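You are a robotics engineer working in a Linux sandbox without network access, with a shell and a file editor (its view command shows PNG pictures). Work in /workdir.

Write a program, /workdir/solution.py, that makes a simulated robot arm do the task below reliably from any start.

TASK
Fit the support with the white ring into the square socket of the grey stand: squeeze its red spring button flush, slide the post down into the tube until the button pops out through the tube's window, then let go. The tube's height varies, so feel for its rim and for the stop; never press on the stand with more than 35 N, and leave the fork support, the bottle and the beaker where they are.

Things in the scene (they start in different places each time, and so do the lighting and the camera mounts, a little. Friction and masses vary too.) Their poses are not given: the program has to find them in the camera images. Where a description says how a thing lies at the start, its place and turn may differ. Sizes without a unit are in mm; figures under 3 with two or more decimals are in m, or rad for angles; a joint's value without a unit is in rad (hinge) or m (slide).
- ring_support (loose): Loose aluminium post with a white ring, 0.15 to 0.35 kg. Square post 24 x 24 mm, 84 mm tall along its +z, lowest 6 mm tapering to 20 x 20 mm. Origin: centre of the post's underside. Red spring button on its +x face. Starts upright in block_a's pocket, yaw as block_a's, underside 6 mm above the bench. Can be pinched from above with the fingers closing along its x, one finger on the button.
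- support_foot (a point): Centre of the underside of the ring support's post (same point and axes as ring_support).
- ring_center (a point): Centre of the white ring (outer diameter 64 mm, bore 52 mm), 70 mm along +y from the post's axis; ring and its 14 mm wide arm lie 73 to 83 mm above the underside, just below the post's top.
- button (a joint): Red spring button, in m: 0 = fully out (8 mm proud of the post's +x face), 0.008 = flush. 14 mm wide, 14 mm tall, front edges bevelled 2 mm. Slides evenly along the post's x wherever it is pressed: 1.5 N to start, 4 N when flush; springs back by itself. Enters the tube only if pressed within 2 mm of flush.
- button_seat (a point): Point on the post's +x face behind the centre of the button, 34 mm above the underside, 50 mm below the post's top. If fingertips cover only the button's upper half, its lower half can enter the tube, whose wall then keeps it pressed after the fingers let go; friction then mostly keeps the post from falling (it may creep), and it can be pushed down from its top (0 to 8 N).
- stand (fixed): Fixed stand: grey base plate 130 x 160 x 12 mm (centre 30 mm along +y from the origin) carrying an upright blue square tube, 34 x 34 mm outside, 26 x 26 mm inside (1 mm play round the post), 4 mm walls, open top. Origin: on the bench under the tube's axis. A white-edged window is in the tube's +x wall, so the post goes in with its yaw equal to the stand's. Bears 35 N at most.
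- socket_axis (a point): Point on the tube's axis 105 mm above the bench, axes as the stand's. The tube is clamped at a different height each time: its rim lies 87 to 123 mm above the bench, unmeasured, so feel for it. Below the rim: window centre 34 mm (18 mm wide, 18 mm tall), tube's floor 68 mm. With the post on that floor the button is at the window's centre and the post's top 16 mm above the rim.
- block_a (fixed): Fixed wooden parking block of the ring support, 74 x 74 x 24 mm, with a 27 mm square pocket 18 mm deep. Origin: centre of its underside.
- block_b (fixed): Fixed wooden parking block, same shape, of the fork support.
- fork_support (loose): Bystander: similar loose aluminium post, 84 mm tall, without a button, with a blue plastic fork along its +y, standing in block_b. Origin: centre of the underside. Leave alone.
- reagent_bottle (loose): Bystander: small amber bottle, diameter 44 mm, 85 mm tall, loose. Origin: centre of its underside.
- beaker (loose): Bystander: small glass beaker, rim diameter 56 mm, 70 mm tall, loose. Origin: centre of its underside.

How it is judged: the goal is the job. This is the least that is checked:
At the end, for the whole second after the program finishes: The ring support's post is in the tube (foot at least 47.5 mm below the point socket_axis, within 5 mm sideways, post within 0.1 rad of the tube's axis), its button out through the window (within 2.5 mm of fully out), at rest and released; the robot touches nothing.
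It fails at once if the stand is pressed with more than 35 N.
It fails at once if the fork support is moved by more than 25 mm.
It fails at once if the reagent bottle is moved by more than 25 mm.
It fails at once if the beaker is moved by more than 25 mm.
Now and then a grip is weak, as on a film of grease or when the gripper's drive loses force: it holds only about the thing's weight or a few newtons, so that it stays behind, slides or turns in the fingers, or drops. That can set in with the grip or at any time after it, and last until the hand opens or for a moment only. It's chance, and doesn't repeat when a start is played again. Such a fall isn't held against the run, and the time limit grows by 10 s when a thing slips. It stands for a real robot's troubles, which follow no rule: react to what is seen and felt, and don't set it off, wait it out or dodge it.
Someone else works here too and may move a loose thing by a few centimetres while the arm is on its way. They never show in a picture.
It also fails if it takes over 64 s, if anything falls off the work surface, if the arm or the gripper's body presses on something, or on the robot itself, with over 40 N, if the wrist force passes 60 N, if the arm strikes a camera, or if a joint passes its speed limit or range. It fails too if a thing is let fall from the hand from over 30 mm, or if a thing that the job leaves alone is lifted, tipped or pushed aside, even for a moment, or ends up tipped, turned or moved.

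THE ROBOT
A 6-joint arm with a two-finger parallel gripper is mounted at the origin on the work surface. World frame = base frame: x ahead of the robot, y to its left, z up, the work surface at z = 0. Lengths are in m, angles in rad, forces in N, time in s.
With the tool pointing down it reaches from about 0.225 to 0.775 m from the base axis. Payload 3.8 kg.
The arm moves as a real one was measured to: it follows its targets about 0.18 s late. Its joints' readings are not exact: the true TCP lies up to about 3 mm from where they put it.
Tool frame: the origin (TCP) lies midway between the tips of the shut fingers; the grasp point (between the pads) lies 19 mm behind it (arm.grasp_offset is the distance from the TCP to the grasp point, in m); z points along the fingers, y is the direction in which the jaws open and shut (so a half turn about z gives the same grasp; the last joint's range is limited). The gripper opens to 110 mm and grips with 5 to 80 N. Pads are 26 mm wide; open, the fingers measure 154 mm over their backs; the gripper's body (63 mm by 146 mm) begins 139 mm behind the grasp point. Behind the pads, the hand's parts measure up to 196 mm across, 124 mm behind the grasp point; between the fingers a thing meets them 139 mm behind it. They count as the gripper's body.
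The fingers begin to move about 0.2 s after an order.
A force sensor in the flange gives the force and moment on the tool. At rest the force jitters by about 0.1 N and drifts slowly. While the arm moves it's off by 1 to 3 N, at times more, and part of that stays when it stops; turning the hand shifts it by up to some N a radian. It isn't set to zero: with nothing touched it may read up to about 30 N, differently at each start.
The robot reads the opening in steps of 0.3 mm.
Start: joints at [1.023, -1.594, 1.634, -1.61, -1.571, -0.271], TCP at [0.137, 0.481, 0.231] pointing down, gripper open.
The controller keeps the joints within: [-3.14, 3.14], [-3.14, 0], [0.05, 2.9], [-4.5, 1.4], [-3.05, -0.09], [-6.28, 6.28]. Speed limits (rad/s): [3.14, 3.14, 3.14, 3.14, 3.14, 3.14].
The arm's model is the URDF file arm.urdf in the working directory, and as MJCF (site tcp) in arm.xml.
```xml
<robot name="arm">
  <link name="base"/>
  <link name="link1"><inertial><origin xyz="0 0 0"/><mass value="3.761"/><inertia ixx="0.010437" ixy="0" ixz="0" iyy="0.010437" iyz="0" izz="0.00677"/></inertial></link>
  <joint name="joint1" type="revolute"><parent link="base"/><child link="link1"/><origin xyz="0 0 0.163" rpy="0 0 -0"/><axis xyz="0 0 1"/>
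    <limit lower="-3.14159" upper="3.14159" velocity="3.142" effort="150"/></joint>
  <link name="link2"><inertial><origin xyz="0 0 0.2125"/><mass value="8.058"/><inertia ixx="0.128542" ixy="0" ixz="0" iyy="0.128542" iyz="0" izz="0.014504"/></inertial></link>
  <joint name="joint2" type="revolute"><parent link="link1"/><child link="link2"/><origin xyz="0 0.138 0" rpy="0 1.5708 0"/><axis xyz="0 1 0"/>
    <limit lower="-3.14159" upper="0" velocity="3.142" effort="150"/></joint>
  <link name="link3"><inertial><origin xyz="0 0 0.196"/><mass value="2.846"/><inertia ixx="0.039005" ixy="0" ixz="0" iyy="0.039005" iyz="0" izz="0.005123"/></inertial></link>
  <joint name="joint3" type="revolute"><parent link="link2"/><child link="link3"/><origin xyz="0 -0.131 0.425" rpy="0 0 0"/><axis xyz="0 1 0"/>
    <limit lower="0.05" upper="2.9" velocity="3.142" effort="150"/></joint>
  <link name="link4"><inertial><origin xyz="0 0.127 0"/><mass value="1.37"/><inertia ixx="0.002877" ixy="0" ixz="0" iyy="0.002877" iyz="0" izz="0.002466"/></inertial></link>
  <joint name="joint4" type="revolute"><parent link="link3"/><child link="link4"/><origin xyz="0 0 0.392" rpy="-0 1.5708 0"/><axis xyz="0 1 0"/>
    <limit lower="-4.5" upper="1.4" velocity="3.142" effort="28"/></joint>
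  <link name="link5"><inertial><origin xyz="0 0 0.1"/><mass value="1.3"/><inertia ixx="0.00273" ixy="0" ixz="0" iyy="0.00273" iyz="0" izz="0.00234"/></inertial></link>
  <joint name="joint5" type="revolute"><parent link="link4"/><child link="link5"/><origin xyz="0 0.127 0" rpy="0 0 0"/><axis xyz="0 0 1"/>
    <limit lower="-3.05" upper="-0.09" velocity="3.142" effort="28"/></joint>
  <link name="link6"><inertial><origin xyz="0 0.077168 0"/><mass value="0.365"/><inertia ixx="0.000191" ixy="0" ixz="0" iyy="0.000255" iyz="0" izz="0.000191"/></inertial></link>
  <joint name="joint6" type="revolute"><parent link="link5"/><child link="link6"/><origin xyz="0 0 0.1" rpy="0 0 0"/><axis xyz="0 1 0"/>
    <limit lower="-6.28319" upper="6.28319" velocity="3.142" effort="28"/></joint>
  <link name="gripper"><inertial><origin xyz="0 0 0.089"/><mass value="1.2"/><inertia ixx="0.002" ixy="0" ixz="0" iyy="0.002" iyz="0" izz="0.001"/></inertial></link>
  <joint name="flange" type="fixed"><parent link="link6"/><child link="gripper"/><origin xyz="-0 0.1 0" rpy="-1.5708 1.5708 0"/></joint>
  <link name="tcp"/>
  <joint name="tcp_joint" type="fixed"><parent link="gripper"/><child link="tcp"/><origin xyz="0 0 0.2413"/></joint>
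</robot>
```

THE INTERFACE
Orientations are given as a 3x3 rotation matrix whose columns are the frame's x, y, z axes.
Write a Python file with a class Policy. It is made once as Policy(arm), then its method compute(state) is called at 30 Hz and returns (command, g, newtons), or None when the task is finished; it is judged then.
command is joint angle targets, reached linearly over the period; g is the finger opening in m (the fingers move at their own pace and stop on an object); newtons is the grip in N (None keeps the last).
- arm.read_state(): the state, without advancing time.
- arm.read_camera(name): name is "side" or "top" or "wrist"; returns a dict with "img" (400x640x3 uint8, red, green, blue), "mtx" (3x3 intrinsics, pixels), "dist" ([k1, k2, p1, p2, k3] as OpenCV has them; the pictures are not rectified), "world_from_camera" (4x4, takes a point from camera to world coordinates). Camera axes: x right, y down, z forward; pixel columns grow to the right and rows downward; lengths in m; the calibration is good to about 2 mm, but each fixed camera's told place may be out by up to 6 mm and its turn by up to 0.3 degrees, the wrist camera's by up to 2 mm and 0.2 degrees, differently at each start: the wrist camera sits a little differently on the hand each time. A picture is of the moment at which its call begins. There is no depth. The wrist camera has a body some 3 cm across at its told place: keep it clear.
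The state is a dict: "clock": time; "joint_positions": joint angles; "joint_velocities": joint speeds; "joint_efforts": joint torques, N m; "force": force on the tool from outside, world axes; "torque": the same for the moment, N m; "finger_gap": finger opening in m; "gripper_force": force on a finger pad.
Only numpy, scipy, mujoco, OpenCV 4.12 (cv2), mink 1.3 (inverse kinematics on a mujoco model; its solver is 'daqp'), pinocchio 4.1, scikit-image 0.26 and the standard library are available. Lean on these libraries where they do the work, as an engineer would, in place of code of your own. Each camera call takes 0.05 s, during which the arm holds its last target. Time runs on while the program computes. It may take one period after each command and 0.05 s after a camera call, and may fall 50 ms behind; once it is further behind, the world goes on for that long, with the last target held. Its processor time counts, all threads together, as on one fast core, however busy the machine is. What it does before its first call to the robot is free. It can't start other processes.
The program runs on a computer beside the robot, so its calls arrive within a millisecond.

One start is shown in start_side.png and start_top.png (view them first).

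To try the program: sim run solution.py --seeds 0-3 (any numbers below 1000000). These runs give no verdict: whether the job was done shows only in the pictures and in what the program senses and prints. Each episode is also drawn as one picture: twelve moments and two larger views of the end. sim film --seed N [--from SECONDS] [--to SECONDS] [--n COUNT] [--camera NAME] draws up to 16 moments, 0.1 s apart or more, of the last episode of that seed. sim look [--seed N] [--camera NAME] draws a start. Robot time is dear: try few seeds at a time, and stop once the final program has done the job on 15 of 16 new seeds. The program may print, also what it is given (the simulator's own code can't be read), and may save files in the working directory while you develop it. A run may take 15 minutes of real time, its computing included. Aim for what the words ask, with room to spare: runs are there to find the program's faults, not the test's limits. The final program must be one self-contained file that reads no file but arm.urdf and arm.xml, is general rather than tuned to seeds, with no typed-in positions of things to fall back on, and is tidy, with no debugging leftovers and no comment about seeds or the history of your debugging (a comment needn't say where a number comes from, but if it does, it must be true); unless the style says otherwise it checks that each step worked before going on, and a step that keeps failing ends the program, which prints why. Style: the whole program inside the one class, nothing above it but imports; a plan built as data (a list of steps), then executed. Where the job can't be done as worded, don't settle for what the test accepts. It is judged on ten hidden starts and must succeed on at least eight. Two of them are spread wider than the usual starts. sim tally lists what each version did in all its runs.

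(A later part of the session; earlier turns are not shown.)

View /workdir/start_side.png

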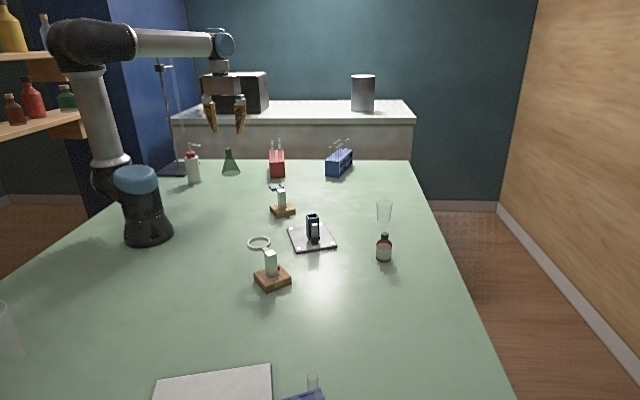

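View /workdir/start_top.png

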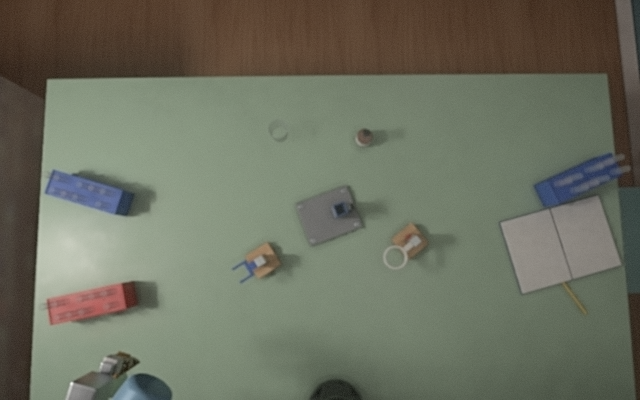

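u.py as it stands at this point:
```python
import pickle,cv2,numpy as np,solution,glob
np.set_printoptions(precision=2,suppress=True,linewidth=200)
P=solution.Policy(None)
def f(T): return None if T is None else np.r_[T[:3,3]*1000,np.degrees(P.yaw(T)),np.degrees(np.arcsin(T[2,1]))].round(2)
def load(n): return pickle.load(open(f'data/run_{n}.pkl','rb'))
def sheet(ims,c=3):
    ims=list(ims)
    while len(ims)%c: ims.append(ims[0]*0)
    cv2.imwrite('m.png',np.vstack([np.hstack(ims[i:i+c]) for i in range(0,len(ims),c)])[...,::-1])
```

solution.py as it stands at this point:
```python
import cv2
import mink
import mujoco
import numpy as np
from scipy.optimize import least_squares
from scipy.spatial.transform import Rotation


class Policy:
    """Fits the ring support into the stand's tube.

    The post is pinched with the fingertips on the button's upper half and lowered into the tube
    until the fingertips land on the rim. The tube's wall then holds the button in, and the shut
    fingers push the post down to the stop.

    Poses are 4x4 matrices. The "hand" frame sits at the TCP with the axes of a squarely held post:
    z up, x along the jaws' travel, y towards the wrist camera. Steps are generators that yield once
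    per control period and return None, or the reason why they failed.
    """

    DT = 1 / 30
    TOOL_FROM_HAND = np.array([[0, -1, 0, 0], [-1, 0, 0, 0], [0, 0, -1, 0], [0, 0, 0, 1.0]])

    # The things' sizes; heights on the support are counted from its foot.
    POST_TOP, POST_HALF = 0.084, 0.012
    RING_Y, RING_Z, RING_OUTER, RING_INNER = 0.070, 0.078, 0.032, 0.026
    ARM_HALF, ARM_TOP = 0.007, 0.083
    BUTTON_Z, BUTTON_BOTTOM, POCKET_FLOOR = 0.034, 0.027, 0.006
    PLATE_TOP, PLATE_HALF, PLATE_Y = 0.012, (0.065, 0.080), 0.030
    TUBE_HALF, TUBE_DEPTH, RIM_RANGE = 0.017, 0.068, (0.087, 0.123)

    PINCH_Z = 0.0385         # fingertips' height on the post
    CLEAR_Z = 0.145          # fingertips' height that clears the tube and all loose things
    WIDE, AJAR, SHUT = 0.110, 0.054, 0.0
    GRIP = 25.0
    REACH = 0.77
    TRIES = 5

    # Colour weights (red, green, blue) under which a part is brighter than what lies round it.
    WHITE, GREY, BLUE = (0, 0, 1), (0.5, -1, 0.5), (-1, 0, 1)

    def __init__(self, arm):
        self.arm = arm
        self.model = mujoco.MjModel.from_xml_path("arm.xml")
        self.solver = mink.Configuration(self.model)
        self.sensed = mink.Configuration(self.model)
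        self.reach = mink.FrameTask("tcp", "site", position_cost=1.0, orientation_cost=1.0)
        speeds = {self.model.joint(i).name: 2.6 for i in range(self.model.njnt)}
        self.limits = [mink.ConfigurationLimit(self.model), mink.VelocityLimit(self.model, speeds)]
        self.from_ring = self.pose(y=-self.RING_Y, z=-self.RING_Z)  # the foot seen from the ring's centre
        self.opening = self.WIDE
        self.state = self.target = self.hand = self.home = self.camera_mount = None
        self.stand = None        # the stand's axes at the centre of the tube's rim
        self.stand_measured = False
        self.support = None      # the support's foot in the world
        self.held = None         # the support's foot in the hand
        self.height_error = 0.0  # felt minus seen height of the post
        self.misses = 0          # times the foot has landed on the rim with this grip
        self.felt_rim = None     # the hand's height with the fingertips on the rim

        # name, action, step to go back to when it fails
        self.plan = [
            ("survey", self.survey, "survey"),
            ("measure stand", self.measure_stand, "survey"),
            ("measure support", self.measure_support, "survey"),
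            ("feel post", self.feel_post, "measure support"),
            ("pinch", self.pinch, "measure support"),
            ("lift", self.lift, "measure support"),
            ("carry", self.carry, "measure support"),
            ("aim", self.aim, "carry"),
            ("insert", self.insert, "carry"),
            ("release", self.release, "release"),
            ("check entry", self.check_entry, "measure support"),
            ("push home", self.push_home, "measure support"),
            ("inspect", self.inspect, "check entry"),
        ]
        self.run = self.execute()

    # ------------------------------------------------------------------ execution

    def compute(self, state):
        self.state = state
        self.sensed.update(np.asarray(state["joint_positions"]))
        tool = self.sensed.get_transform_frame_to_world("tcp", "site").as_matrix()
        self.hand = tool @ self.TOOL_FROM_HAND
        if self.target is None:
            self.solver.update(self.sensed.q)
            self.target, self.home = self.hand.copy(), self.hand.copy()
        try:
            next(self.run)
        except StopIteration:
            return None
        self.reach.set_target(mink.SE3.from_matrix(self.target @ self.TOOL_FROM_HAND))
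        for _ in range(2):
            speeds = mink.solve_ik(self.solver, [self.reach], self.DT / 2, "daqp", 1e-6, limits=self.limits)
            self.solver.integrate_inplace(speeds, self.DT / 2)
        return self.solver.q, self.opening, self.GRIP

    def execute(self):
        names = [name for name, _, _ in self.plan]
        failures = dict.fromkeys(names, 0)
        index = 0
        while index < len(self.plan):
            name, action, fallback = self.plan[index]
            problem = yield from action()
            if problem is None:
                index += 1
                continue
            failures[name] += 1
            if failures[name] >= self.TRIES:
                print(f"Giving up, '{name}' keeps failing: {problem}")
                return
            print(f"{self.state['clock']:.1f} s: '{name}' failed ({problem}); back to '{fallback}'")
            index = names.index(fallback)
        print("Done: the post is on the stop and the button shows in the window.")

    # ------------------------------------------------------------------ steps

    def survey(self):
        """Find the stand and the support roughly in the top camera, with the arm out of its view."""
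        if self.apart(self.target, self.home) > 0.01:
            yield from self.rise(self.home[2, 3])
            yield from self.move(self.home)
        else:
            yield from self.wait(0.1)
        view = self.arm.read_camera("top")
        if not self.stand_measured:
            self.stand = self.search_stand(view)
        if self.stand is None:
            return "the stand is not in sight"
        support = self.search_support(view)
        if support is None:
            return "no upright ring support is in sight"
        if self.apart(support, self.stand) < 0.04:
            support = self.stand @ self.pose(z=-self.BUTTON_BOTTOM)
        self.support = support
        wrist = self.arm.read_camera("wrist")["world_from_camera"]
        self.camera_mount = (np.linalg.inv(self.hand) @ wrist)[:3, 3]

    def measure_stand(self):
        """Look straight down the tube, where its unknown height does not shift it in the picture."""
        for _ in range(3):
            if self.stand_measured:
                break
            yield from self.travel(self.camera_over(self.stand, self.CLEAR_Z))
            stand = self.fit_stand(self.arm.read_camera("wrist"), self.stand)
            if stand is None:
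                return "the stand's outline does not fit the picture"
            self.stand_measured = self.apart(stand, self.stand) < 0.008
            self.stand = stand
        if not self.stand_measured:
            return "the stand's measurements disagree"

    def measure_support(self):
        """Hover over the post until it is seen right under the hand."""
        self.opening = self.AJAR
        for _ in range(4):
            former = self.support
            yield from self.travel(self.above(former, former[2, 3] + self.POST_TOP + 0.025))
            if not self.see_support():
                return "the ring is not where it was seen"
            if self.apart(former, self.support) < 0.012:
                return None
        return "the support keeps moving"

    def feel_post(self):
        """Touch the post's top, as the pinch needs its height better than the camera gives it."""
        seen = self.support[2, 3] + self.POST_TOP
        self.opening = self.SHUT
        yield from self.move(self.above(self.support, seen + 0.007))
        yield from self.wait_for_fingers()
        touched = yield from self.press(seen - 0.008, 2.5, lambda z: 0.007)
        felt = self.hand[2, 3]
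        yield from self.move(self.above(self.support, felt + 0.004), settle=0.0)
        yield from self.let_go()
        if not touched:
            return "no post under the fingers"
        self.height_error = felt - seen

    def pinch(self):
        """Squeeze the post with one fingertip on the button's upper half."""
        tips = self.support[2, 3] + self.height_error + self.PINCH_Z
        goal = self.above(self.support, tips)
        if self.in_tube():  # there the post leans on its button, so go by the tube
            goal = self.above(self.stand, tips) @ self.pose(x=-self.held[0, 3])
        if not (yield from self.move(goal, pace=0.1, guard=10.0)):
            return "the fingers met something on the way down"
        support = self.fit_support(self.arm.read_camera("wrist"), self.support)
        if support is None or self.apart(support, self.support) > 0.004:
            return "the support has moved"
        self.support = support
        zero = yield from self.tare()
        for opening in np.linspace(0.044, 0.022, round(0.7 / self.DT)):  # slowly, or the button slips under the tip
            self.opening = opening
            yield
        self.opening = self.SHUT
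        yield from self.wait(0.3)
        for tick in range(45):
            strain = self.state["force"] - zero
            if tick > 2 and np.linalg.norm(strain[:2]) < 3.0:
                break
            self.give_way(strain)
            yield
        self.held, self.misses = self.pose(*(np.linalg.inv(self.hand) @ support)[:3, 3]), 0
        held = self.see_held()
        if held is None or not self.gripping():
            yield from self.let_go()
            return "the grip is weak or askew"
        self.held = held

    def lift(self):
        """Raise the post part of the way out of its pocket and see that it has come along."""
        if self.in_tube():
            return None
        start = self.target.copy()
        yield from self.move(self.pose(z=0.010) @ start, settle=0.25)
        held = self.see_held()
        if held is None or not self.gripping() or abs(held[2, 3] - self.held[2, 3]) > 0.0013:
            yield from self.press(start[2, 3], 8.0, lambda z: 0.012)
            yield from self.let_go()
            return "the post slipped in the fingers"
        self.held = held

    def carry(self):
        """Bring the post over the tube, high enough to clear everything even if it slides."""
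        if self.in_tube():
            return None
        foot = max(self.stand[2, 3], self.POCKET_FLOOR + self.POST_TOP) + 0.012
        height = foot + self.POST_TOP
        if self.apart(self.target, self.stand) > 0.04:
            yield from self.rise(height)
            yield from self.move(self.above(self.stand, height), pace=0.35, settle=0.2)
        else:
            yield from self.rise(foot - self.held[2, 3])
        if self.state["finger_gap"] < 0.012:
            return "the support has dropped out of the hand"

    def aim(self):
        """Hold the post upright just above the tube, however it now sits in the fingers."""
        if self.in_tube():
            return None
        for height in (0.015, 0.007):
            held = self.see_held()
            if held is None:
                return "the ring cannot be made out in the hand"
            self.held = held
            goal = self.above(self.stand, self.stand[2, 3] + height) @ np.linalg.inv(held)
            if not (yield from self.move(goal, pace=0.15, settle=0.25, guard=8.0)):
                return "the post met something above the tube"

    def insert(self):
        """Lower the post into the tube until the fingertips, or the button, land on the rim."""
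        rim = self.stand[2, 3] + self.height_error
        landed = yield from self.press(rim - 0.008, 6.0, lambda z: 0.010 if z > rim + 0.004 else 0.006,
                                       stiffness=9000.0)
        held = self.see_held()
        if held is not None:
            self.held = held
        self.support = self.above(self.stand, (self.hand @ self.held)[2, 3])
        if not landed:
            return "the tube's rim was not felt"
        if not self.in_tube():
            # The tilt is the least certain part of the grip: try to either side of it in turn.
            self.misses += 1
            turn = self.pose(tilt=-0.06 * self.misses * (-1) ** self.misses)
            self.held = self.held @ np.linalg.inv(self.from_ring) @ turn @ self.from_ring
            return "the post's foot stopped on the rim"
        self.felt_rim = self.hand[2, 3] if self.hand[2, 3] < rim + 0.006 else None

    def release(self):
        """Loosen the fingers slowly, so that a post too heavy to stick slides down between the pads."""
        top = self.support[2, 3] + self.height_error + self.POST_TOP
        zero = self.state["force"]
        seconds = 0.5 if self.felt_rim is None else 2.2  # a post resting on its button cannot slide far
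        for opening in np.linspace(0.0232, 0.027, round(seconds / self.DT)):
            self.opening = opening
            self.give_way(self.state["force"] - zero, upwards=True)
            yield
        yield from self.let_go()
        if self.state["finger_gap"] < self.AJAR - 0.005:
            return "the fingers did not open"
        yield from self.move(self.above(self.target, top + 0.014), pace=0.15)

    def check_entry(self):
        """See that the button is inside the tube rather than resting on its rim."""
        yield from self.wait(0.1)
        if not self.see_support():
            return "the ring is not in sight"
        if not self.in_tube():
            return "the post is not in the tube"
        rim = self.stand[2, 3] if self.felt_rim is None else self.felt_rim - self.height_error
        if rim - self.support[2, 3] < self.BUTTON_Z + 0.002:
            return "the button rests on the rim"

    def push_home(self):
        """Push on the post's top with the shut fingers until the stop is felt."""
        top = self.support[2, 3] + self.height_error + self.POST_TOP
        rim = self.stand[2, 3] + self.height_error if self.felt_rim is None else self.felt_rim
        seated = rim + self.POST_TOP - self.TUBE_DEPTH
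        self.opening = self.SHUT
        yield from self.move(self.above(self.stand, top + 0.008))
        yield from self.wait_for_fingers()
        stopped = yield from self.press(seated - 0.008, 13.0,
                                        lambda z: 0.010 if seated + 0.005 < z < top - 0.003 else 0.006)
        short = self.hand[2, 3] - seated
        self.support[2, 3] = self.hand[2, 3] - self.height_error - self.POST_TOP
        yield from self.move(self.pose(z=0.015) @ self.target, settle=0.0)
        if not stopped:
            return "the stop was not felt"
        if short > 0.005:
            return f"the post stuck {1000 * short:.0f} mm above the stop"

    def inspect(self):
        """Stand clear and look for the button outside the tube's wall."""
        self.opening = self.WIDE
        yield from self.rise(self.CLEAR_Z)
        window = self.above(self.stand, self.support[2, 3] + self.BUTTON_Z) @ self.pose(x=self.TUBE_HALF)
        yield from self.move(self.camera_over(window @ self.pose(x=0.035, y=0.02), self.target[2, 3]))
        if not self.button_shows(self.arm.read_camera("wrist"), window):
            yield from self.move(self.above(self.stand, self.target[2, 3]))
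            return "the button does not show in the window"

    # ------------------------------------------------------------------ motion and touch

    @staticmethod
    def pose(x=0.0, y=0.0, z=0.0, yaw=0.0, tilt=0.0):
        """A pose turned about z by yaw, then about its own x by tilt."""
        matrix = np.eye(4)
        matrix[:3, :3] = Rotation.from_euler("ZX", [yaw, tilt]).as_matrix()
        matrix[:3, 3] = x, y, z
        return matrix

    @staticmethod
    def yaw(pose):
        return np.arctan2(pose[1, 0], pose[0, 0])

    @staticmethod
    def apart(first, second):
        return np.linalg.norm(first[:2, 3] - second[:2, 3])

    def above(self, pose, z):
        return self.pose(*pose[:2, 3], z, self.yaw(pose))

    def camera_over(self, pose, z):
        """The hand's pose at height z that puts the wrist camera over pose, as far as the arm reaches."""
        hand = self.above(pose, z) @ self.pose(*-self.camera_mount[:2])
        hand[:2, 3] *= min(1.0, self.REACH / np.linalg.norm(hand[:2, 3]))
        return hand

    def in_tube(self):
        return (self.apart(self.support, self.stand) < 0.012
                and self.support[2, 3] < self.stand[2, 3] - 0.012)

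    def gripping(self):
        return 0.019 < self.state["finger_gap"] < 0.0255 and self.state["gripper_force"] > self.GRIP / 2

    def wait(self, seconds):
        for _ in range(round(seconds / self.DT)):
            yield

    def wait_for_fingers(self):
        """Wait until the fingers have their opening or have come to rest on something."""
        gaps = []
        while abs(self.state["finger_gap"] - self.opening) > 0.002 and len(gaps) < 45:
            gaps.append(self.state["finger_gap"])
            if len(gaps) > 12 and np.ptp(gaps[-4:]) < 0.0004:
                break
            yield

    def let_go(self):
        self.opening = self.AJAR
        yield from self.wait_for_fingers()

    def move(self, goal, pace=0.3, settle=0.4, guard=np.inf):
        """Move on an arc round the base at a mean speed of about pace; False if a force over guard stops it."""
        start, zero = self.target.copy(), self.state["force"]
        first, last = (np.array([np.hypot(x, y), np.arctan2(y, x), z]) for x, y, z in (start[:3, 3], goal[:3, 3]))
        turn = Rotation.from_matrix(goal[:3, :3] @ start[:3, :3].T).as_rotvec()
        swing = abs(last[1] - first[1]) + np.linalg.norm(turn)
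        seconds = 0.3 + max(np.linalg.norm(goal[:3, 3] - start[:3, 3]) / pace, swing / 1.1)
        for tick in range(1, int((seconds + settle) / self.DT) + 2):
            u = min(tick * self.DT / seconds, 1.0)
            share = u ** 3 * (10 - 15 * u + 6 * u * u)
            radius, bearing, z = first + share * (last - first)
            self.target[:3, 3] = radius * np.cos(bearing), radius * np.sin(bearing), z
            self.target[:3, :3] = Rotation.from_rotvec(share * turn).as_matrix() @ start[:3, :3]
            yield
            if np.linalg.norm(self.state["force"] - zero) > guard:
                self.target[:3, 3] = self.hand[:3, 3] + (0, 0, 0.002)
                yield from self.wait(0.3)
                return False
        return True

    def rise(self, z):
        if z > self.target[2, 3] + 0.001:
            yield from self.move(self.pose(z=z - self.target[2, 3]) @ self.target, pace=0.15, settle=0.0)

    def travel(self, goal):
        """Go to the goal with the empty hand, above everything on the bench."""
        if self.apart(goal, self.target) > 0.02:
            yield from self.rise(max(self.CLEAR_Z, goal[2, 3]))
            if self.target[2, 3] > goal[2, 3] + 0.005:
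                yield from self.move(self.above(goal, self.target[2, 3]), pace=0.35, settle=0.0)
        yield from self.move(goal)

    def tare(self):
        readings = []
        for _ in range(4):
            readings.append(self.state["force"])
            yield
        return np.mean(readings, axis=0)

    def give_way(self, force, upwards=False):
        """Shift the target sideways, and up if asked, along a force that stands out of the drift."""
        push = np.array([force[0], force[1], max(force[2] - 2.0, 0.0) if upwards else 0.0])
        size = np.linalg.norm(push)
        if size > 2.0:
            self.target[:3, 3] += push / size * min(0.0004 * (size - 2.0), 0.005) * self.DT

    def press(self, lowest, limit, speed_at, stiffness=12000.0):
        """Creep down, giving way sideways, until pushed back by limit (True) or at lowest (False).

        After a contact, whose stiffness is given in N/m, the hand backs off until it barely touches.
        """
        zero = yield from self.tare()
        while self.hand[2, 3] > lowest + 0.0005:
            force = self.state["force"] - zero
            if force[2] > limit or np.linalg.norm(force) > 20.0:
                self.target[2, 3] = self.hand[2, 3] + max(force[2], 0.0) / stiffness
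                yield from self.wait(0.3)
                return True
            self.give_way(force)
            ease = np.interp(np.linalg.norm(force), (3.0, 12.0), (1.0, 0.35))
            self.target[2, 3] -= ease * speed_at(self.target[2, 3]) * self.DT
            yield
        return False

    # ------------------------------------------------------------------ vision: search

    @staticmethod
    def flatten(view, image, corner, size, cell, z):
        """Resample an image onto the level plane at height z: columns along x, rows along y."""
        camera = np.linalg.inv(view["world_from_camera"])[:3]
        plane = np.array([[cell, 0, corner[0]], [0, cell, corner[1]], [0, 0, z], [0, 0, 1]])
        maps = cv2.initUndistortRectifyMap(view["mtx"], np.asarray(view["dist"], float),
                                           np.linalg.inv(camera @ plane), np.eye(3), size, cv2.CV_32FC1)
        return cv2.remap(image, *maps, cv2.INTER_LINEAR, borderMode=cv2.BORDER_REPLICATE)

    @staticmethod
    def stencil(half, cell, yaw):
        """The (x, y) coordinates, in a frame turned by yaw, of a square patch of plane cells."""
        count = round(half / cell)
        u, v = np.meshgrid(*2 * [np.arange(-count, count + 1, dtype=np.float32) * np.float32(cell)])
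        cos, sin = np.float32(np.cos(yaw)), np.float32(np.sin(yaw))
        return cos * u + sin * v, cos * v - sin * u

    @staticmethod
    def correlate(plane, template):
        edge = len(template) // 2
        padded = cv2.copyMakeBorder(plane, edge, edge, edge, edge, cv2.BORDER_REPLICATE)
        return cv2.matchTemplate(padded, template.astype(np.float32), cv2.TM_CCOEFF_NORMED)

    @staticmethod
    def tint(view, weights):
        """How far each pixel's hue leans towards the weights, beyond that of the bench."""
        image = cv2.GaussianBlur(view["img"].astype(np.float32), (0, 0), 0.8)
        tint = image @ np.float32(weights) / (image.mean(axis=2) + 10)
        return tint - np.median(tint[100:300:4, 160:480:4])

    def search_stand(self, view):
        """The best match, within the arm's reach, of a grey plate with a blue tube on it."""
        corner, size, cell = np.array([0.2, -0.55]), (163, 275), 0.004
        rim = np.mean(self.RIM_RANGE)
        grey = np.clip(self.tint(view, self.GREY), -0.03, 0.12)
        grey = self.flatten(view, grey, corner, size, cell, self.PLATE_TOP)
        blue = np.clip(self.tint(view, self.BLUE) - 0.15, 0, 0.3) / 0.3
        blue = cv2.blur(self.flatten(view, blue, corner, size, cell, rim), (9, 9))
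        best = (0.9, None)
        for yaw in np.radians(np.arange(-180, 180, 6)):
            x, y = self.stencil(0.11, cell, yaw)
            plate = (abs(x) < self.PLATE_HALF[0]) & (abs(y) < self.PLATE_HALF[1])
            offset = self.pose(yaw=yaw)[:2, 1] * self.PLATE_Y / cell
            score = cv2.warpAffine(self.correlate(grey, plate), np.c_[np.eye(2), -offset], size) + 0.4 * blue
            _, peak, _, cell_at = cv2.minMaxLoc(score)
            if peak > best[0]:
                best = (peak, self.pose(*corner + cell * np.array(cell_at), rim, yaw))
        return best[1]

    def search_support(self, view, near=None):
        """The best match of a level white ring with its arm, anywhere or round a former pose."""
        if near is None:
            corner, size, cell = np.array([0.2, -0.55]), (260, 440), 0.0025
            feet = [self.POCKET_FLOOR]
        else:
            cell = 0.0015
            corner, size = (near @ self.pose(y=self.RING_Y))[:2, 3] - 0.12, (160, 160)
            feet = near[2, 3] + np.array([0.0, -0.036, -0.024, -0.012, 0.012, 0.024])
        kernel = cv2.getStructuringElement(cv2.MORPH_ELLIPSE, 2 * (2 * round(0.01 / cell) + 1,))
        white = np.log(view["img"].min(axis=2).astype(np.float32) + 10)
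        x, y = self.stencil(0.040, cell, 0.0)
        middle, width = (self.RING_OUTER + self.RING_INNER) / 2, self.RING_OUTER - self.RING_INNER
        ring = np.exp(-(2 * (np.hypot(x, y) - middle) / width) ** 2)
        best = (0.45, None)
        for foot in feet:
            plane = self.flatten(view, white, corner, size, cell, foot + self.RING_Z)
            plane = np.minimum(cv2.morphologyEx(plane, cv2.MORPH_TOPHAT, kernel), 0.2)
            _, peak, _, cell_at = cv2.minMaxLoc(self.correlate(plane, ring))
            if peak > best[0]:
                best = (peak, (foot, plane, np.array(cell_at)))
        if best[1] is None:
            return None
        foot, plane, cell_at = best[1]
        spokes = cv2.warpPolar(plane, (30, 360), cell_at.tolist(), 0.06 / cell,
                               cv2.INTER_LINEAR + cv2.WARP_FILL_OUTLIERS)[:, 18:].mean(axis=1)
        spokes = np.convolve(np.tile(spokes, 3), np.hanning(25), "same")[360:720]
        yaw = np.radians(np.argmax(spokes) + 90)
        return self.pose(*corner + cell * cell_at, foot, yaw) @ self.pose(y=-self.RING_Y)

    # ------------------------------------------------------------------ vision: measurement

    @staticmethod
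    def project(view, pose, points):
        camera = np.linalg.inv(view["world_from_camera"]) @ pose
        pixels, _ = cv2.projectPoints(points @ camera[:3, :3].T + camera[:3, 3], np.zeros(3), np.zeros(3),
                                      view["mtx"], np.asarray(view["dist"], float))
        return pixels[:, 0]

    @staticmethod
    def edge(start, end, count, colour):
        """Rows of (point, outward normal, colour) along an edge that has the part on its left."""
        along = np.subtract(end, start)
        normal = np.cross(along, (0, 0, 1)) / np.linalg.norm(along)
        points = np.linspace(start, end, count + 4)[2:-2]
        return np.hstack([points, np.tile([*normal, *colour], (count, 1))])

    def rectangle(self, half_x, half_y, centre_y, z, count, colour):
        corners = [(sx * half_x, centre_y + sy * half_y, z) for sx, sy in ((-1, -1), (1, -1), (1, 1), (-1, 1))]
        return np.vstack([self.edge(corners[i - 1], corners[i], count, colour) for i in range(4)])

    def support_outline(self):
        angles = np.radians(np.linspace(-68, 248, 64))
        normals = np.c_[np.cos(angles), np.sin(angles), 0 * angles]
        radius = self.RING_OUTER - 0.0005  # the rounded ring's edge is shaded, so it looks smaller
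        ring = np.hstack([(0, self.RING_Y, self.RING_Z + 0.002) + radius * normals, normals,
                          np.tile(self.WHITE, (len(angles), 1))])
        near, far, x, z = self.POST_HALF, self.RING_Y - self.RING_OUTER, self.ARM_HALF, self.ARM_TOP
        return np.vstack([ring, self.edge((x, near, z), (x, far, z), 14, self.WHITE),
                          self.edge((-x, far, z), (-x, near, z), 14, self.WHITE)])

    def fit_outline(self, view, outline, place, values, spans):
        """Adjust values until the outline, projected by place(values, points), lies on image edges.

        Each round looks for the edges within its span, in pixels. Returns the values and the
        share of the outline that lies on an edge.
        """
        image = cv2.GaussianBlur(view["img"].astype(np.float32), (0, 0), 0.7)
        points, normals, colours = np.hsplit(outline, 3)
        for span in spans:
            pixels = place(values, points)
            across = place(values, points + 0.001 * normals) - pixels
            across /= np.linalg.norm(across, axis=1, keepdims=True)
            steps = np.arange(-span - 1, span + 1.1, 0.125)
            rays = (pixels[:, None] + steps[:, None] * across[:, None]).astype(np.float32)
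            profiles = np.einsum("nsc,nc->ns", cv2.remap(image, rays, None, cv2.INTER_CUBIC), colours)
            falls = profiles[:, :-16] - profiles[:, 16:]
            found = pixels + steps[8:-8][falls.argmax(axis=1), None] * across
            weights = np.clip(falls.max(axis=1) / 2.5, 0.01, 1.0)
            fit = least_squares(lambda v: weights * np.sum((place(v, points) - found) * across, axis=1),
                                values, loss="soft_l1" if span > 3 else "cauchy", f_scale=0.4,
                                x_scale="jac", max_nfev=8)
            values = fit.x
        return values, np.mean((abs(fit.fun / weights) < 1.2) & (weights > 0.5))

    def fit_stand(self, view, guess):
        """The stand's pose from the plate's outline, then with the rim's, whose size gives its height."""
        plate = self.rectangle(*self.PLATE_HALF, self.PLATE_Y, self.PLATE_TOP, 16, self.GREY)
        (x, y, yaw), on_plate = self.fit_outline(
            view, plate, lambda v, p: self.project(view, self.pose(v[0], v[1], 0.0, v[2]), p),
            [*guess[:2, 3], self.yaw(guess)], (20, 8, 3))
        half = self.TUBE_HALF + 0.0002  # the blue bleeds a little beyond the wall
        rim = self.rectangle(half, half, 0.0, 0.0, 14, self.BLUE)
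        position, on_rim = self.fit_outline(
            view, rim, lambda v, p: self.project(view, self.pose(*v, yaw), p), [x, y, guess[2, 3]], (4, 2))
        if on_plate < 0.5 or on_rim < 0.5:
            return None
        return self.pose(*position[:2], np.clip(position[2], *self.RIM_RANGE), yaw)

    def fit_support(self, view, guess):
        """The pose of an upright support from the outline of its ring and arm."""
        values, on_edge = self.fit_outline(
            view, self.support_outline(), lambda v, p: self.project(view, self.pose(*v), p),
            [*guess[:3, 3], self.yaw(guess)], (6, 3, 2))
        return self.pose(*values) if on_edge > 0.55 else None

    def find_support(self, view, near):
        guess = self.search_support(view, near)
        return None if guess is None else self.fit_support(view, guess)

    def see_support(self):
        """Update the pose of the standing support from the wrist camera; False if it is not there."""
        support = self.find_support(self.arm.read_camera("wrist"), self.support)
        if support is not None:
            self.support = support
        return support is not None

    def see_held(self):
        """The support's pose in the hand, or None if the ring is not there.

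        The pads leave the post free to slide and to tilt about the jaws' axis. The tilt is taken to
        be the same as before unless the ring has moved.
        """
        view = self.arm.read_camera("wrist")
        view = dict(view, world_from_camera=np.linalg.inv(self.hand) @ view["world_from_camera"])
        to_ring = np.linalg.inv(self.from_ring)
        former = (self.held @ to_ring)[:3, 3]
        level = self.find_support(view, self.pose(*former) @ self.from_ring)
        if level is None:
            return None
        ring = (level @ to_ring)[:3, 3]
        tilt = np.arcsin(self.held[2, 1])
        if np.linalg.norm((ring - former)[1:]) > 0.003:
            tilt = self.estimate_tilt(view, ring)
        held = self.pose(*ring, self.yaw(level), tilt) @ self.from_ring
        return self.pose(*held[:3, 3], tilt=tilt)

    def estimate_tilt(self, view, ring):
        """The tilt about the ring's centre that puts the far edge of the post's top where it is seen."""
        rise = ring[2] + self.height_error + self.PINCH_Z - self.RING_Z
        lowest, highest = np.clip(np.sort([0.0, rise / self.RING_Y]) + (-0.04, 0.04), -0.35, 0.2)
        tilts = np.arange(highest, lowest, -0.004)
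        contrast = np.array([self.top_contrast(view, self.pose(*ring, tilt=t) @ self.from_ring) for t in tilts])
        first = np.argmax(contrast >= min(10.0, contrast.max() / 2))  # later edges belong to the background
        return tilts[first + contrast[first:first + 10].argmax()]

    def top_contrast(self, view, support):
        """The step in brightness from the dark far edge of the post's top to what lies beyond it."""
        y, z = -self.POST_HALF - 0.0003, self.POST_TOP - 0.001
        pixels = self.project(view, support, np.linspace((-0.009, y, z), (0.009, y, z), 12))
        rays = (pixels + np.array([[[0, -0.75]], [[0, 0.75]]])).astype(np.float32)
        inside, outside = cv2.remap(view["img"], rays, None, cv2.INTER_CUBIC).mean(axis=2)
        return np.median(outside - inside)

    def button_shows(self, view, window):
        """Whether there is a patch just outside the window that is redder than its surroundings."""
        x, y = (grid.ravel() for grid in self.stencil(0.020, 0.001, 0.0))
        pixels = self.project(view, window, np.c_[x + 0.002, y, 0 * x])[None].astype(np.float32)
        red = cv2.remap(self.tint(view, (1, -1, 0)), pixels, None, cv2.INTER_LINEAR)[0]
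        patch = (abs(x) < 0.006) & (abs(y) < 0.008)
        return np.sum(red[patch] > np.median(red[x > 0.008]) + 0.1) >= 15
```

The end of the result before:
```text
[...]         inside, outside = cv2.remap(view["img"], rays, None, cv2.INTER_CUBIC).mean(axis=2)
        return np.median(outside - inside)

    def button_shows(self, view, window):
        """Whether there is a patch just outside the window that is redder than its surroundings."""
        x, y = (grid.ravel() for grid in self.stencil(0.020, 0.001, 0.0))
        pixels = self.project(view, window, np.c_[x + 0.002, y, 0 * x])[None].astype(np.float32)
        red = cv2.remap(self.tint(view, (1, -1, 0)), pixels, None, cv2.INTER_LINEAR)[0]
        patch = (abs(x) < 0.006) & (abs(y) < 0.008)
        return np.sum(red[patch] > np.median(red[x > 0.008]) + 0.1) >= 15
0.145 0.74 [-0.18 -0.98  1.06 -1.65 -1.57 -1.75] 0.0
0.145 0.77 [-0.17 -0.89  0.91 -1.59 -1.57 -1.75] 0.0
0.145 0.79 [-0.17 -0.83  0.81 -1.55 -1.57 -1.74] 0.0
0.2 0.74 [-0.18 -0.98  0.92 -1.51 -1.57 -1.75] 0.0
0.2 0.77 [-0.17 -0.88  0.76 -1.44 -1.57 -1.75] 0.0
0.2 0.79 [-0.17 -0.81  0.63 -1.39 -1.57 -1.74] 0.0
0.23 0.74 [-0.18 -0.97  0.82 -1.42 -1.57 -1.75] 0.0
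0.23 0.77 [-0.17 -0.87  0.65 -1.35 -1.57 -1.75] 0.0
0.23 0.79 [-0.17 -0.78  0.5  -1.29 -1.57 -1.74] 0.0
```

```bash
cd /workdir; python - <<'E'
s=open('solution.py').read()
def rep(a,b):
    global s
    assert s.count(a)==1,(s.count(a),a); s=s.replace(a,b)
rep("""        if self.state["finger_gap"] < 0.012:
            return "the support has dropped""","""        if self.empty_handed():
            yield from self.rise(self.home[2, 3])
            return "the support has dropped""")
rep("""            if held is None:
                return "the ring cannot be made out in the hand\"""","""            if held is None or self.empty_handed():
                return "the support cannot be made out in the hand\"""")
rep("""    def gripping(self):""","""    def empty_handed(self):
        return self.state["finger_gap"] < self.POST_HALF

    def gripping(self):""")
rep("np.array([0.0, -0.036, -0.024, -0.012, 0.012, 0.024])","np.linspace(-0.036, 0.036, 7)")
rep("""        for opening in np.linspace(0.044, 0.022, round(0.7 / self.DT)):  # slowly, or the button slips under the tip
""","""        # Close slowly, so that the button does not slip out under the fingertip.
        for opening in np.linspace(0.044, 0.022, round(0.7 / self.DT)):
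""")
rep("    REACH = 0.77\n    TRIES = 5\n","    REACH = 0.77             # furthest from the base that the hand goes to take a look\n    TRIES = 5                # failures of one step that end the program\n")
open('solution.py','w').write(s)
E
sim run solution.py --seeds 200-207
```

```text
seed 200: ran (34.08 s, 0.05 s of it while the program computed)
  peaks (forces smoothed over 0.04 s; joint_speed as a share of its limit): {'wrist_N': 14.4, 'joint_speed': 0.36}
  printed:
    Done: the post is on the stop and the button shows in the window.
seed 201: ran (32.62 s, 0.05 s of it while the program computed)
  peaks (forces smoothed over 0.04 s; joint_speed as a share of its limit): {'wrist_N': 14.11, 'joint_speed': 0.39}
  printed:
    Done: the post is on the stop and the button shows in the window.
seed 202: ran (31.75 s, 0.05 s of it while the program computed)
  peaks (forces smoothed over 0.04 s; joint_speed as a share of its limit): {'wrist_N': 13.93, 'joint_speed': 0.49}
  printed:
    Done: the post is on the stop and the button shows in the window.
seed 203: ran (31.32 s)
  peaks (forces smoothed over 0.04 s; joint_speed as a share of its limit): {'wrist_N': 13.23, 'joint_speed': 0.31}
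  printed:
    Done: the post is on the stop and the button shows in the window.
seed 204: ran (31.3 s)
  peaks (forces smoothed over 0.04 s; joint_speed as a share of its limit): {'wrist_N': 13.57, 'joint_speed': 0.35}
  printed:
    Done: the post is on the stop and the button shows in the window.
seed 205: ran (32.1 s)
  peaks (forces smoothed over 0.04 s; joint_speed as a share of its limit): {'wrist_N': 13.18, 'joint_speed': 0.34}
  printed:
    Done: the post is on the stop and the button shows in the window.
seed 206: ran (32.32 s, 0.05 s of it while the program computed)
  peaks (forces smoothed over 0.04 s; joint_speed as a share of its limit): {'wrist_N': 14.36, 'joint_speed': 0.34}
  printed:
    Done: the post is on the stop and the button shows in the window.
seed 207: ran (32.27 s, 0.05 s of it while the program computed)
  peaks (forces smoothed over 0.04 s; joint_speed as a share of its limit): {'wrist_N': 14.13, 'joint_speed': 0.41}
  printed:
    Done: the post is on the stop and the button shows in the window.
seed 200 drawn, picture: /workdir/pics/film_36_200.png
seed 201 drawn, picture: /workdir/pics/film_36_201.png
seed 202 drawn, picture: /workdir/pics/film_36_202.png
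seed 203 drawn, picture: /workdir/pics/film_36_203.png
seed 204 drawn, picture: /workdir/pics/film_36_204.png
seed 205 drawn, picture: /workdir/pics/film_36_205.png
seed 206 drawn, picture: /workdir/pics/film_36_206.png
seed 207 drawn, picture: /workdir/pics/film_36_207.png
8 run
```

```bash
cd /workdir; sim run solution.py --seeds 208-215 | tee last.txt; python - <<'E'
from u import *
fs=sorted(glob.glob('pics/film_*_2[01][0-9].png'),key=lambda s:s[-7:]);ims=[]
for x in fs:
    im=cv2.imread(x)[675:,:,::-1];a=cv2.resize(im[0:260,130:390],(300,300));b=cv2.resize(im[40:400,760:1120],(300,300));c=np.hstack([a,b]).copy();cv2.putText(c,x[-7:-4],(0,20),0,.7,(255,255,0),2);ims.append(c)
sheet(ims,3)
E
```

View /workdir/m.png

```text
seed 208: ran (31.72 s, 0.05 s of it while the program computed)
  peaks (forces smoothed over 0.04 s; joint_speed as a share of its limit): {'wrist_N': 13.3, 'joint_speed': 0.36}
  printed:
    Done: the post is on the stop and the button shows in the window.
seed 209: ran (31.18 s, 0.05 s of it while the program computed)
  peaks (forces smoothed over 0.04 s; joint_speed as a share of its limit): {'wrist_N': 13.5, 'joint_speed': 0.47}
  printed:
    Done: the post is on the stop and the button shows in the window.
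seed 210: ran (31.05 s, 0.05 s of it while the program computed)
  peaks (forces smoothed over 0.04 s; joint_speed as a share of its limit): {'wrist_N': 13.79, 'joint_speed': 0.51}
  printed:
    Done: the post is on the stop and the button shows in the window.
seed 211: ran (34.5 s, 0.05 s of it while the program computed)
  peaks (forces smoothed over 0.04 s; joint_speed as a share of its limit): {'wrist_N': 14.58, 'joint_speed': 0.44}
  printed:
    Done: the post is on the stop and the button shows in the window.
seed 212: ran (31.47 s)
  peaks (forces smoothed over 0.04 s; joint_speed as a share of its limit): {'wrist_N': 14.56, 'joint_speed': 0.49}
  printed:
    Done: the post is on the stop and the button shows in the window.
seed 213: ran (32.45 s)
  peaks (forces smoothed over 0.04 s; joint_speed as a share of its limit): {'wrist_N': 14.45, 'joint_speed': 0.45}
  printed:
    Done: the post is on the stop and the button shows in the window.
seed 214: ran (41.05 s)
  peaks (forces smoothed over 0.04 s; joint_speed as a share of its limit): {'wrist_N': 13.07, 'joint_speed': 0.49}
  printed:
    22.2 s: 'check entry' failed (the button rests on the rim); back to 'measure support'
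    Done: the post is on the stop and the button shows in the window.
seed 215: ran (33.85 s)
  peaks (forces smoothed over 0.04 s; joint_speed as a share of its limit): {'wrist_N': 13.79, 'joint_speed': 0.51}
  printed:
    Done: the post is on the stop and the button shows in the window.
seed 208 drawn, picture: /workdir/pics/film_44_208.png
seed 209 drawn, picture: /workdir/pics/film_44_209.png
seed 210 drawn, picture: /workdir/pics/film_44_210.png
seed 211 drawn, picture: /workdir/pics/film_44_211.png
seed 212 drawn, picture: /workdir/pics/film_44_212.png
seed 213 drawn, picture: /workdir/pics/film_44_213.png
seed 214 drawn, picture: /workdir/pics/film_44_214.png
seed 215 drawn, picture: /workdir/pics/film_44_215.png
8 run
```

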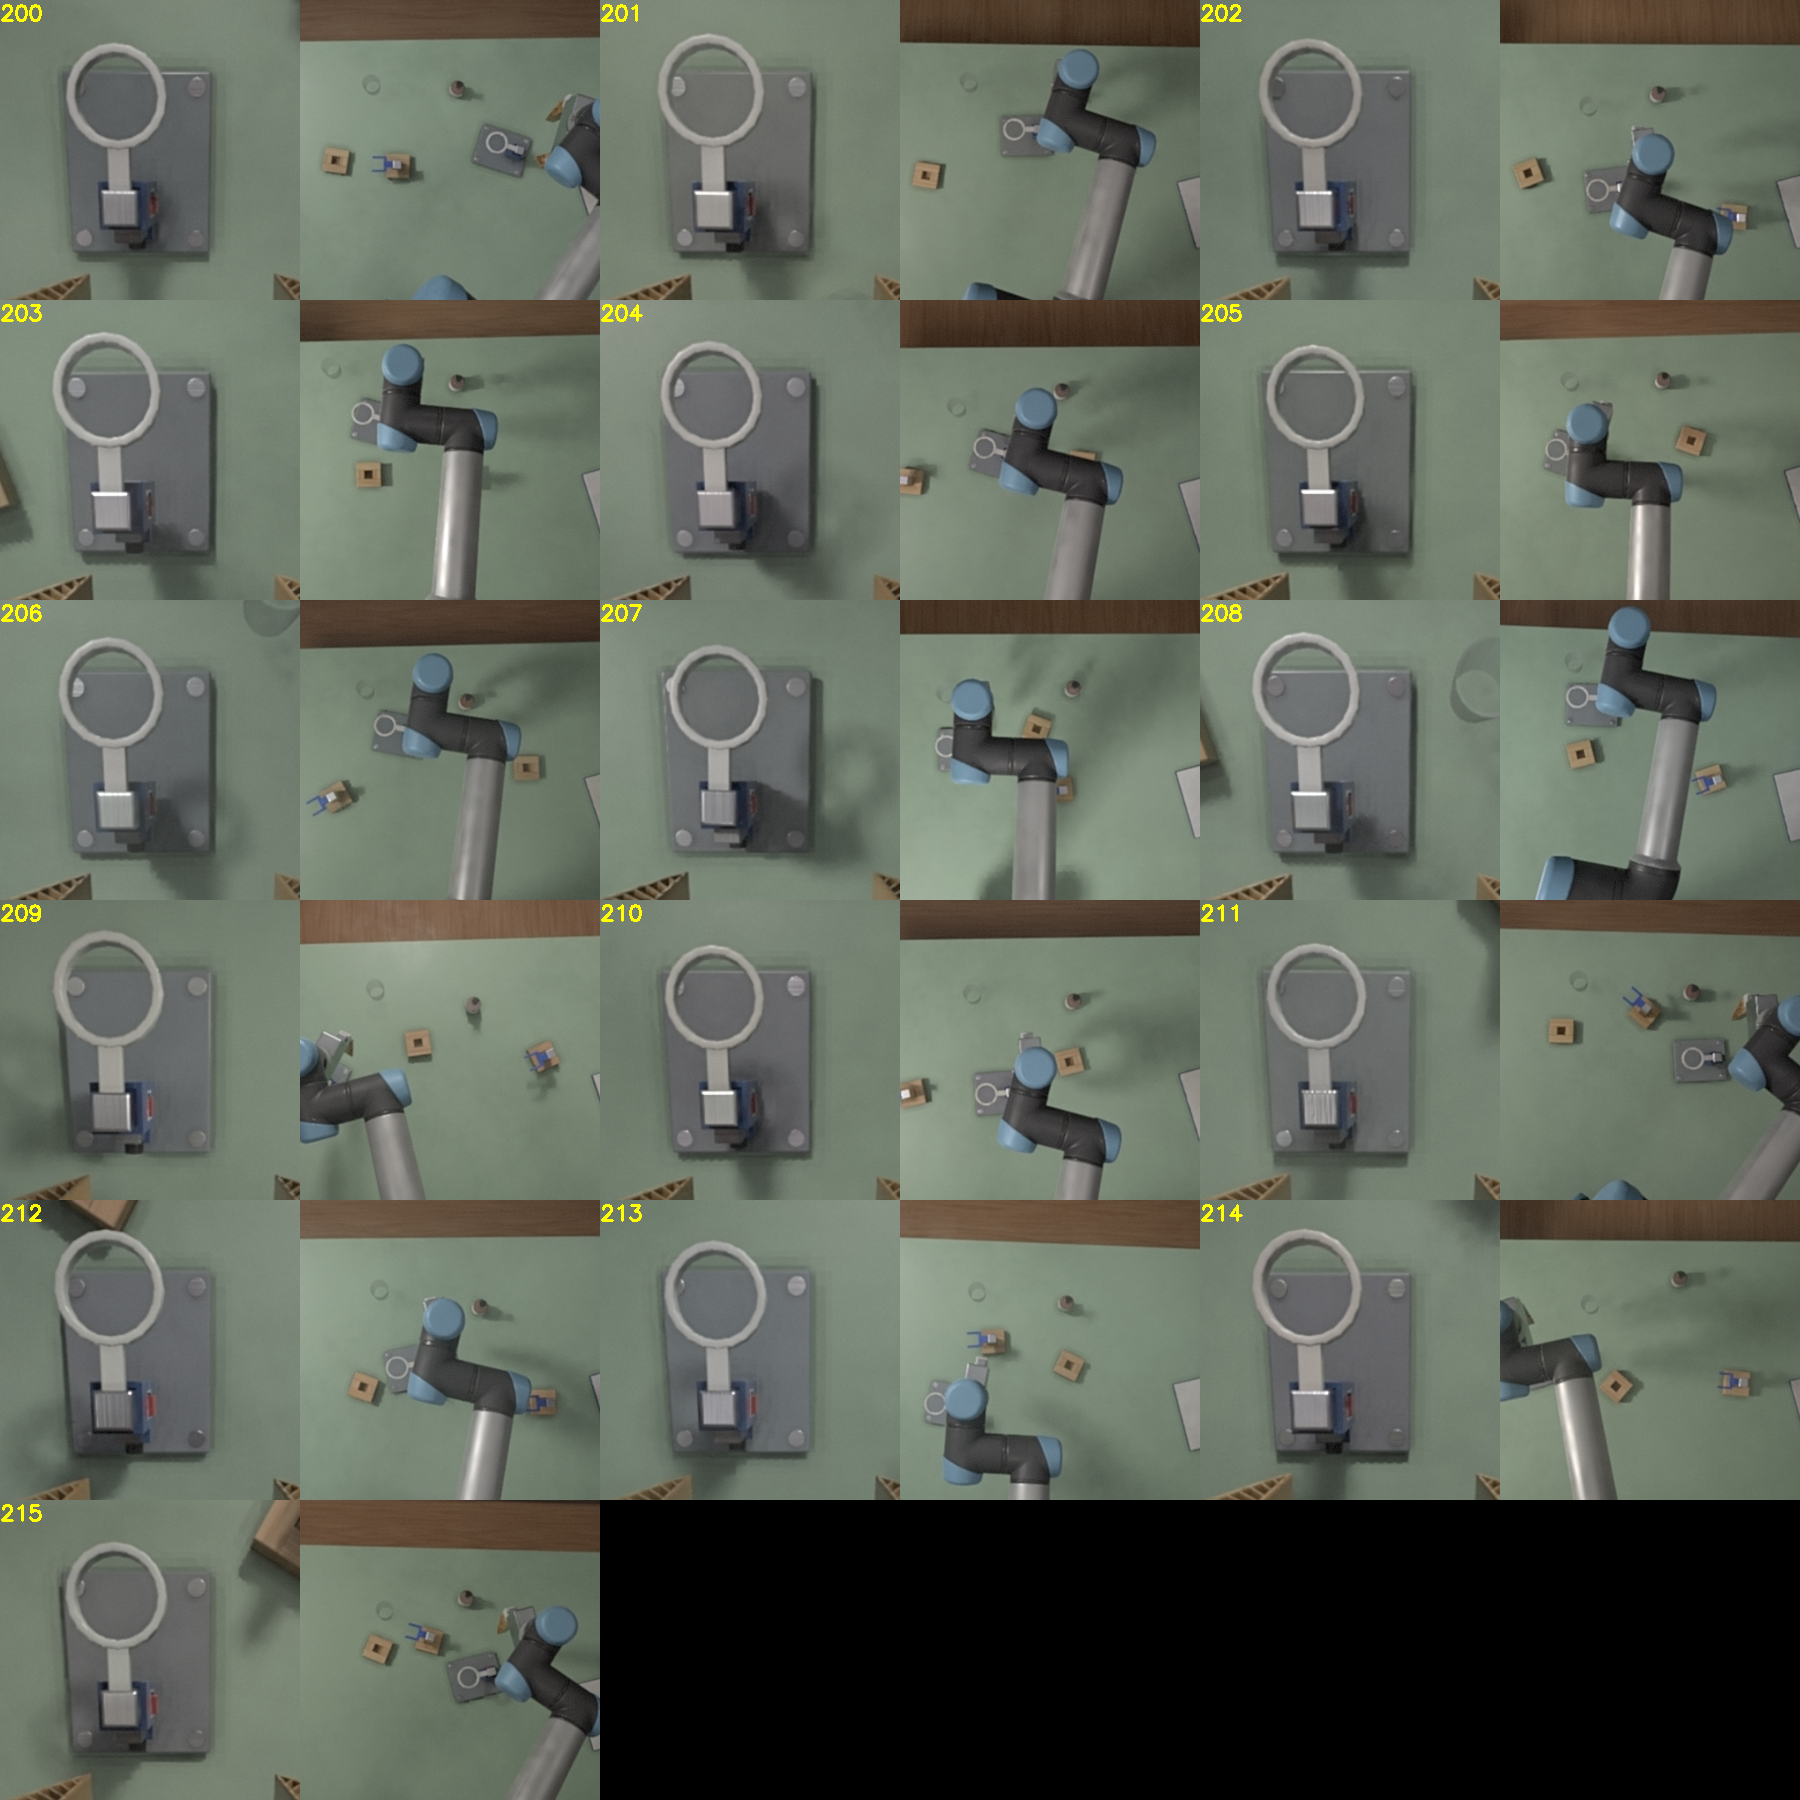

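```bash
cd /workdir; sim tally | tail -30; rm -rf data __pycache__ c.py k.py u.py ex.py dump.py dev.py mkdev.py x1.py x2.py t[tmv]*.py m.png looks.txt last.txt; ls; grep -n "print\|seed" solution.py
```

```text
version 1, dump.py: 1 runs, on seeds 1; peak wrist force 0 N, highest fall 0 mm, largest shift of a thing to be left alone 0 mm
version 2, ex.py: 1 runs, on seeds 1; peak wrist force 18 N, highest fall 0 mm, largest shift of a thing to be left alone 0 mm
version 3, dev.py: 2 runs, on seeds 1-2; peak wrist force 14 N, highest fall 9 mm, largest shift of a thing to be left alone 0 mm
version 4, dev.py: 2 runs, on seeds 1-2; peak wrist force 14 N, highest fall 2 mm, largest shift of a thing to be left alone 0 mm
version 5, dev.py: 8 runs, on seeds 3-10; peak wrist force 19 N, highest fall 8 mm, largest shift of a thing to be left alone 0 mm
version 6, dev.py: 2 runs, on seeds 3,7; peak wrist force 0 N, highest fall 0 mm, largest shift of a thing to be left alone 0 mm
version 7, dev.py: 2 runs, on seeds 3,7; peak wrist force 29 N, highest fall 105 mm, largest shift of a thing to be left alone 0 mm
version 8, dev.py: 2 runs, on seeds 3,7; peak wrist force 13 N, highest fall 7 mm, largest shift of a thing to be left alone 0 mm
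version 9, dev.py: 8 runs, on seeds 11-18; peak wrist force 15 N, highest fall 7 mm, largest shift of a thing to be left alone 0 mm
version 10, solution.py as it stands: 16 runs, on seeds 200-215; peak wrist force 15 N, highest fall 8 mm, largest shift of a thing to be left alone 0 mm
arm.urdf
arm.xml
pics
solution.py
start_side.png
start_top.png
111:                print(f"Giving up, '{name}' keeps failing: {problem}")
113:            print(f"{self.state['clock']:.1f} s: '{name}' failed ({problem}); back to '{fallback}'")
115:        print("Done: the post is on the stop and the button shows in the window.")
```

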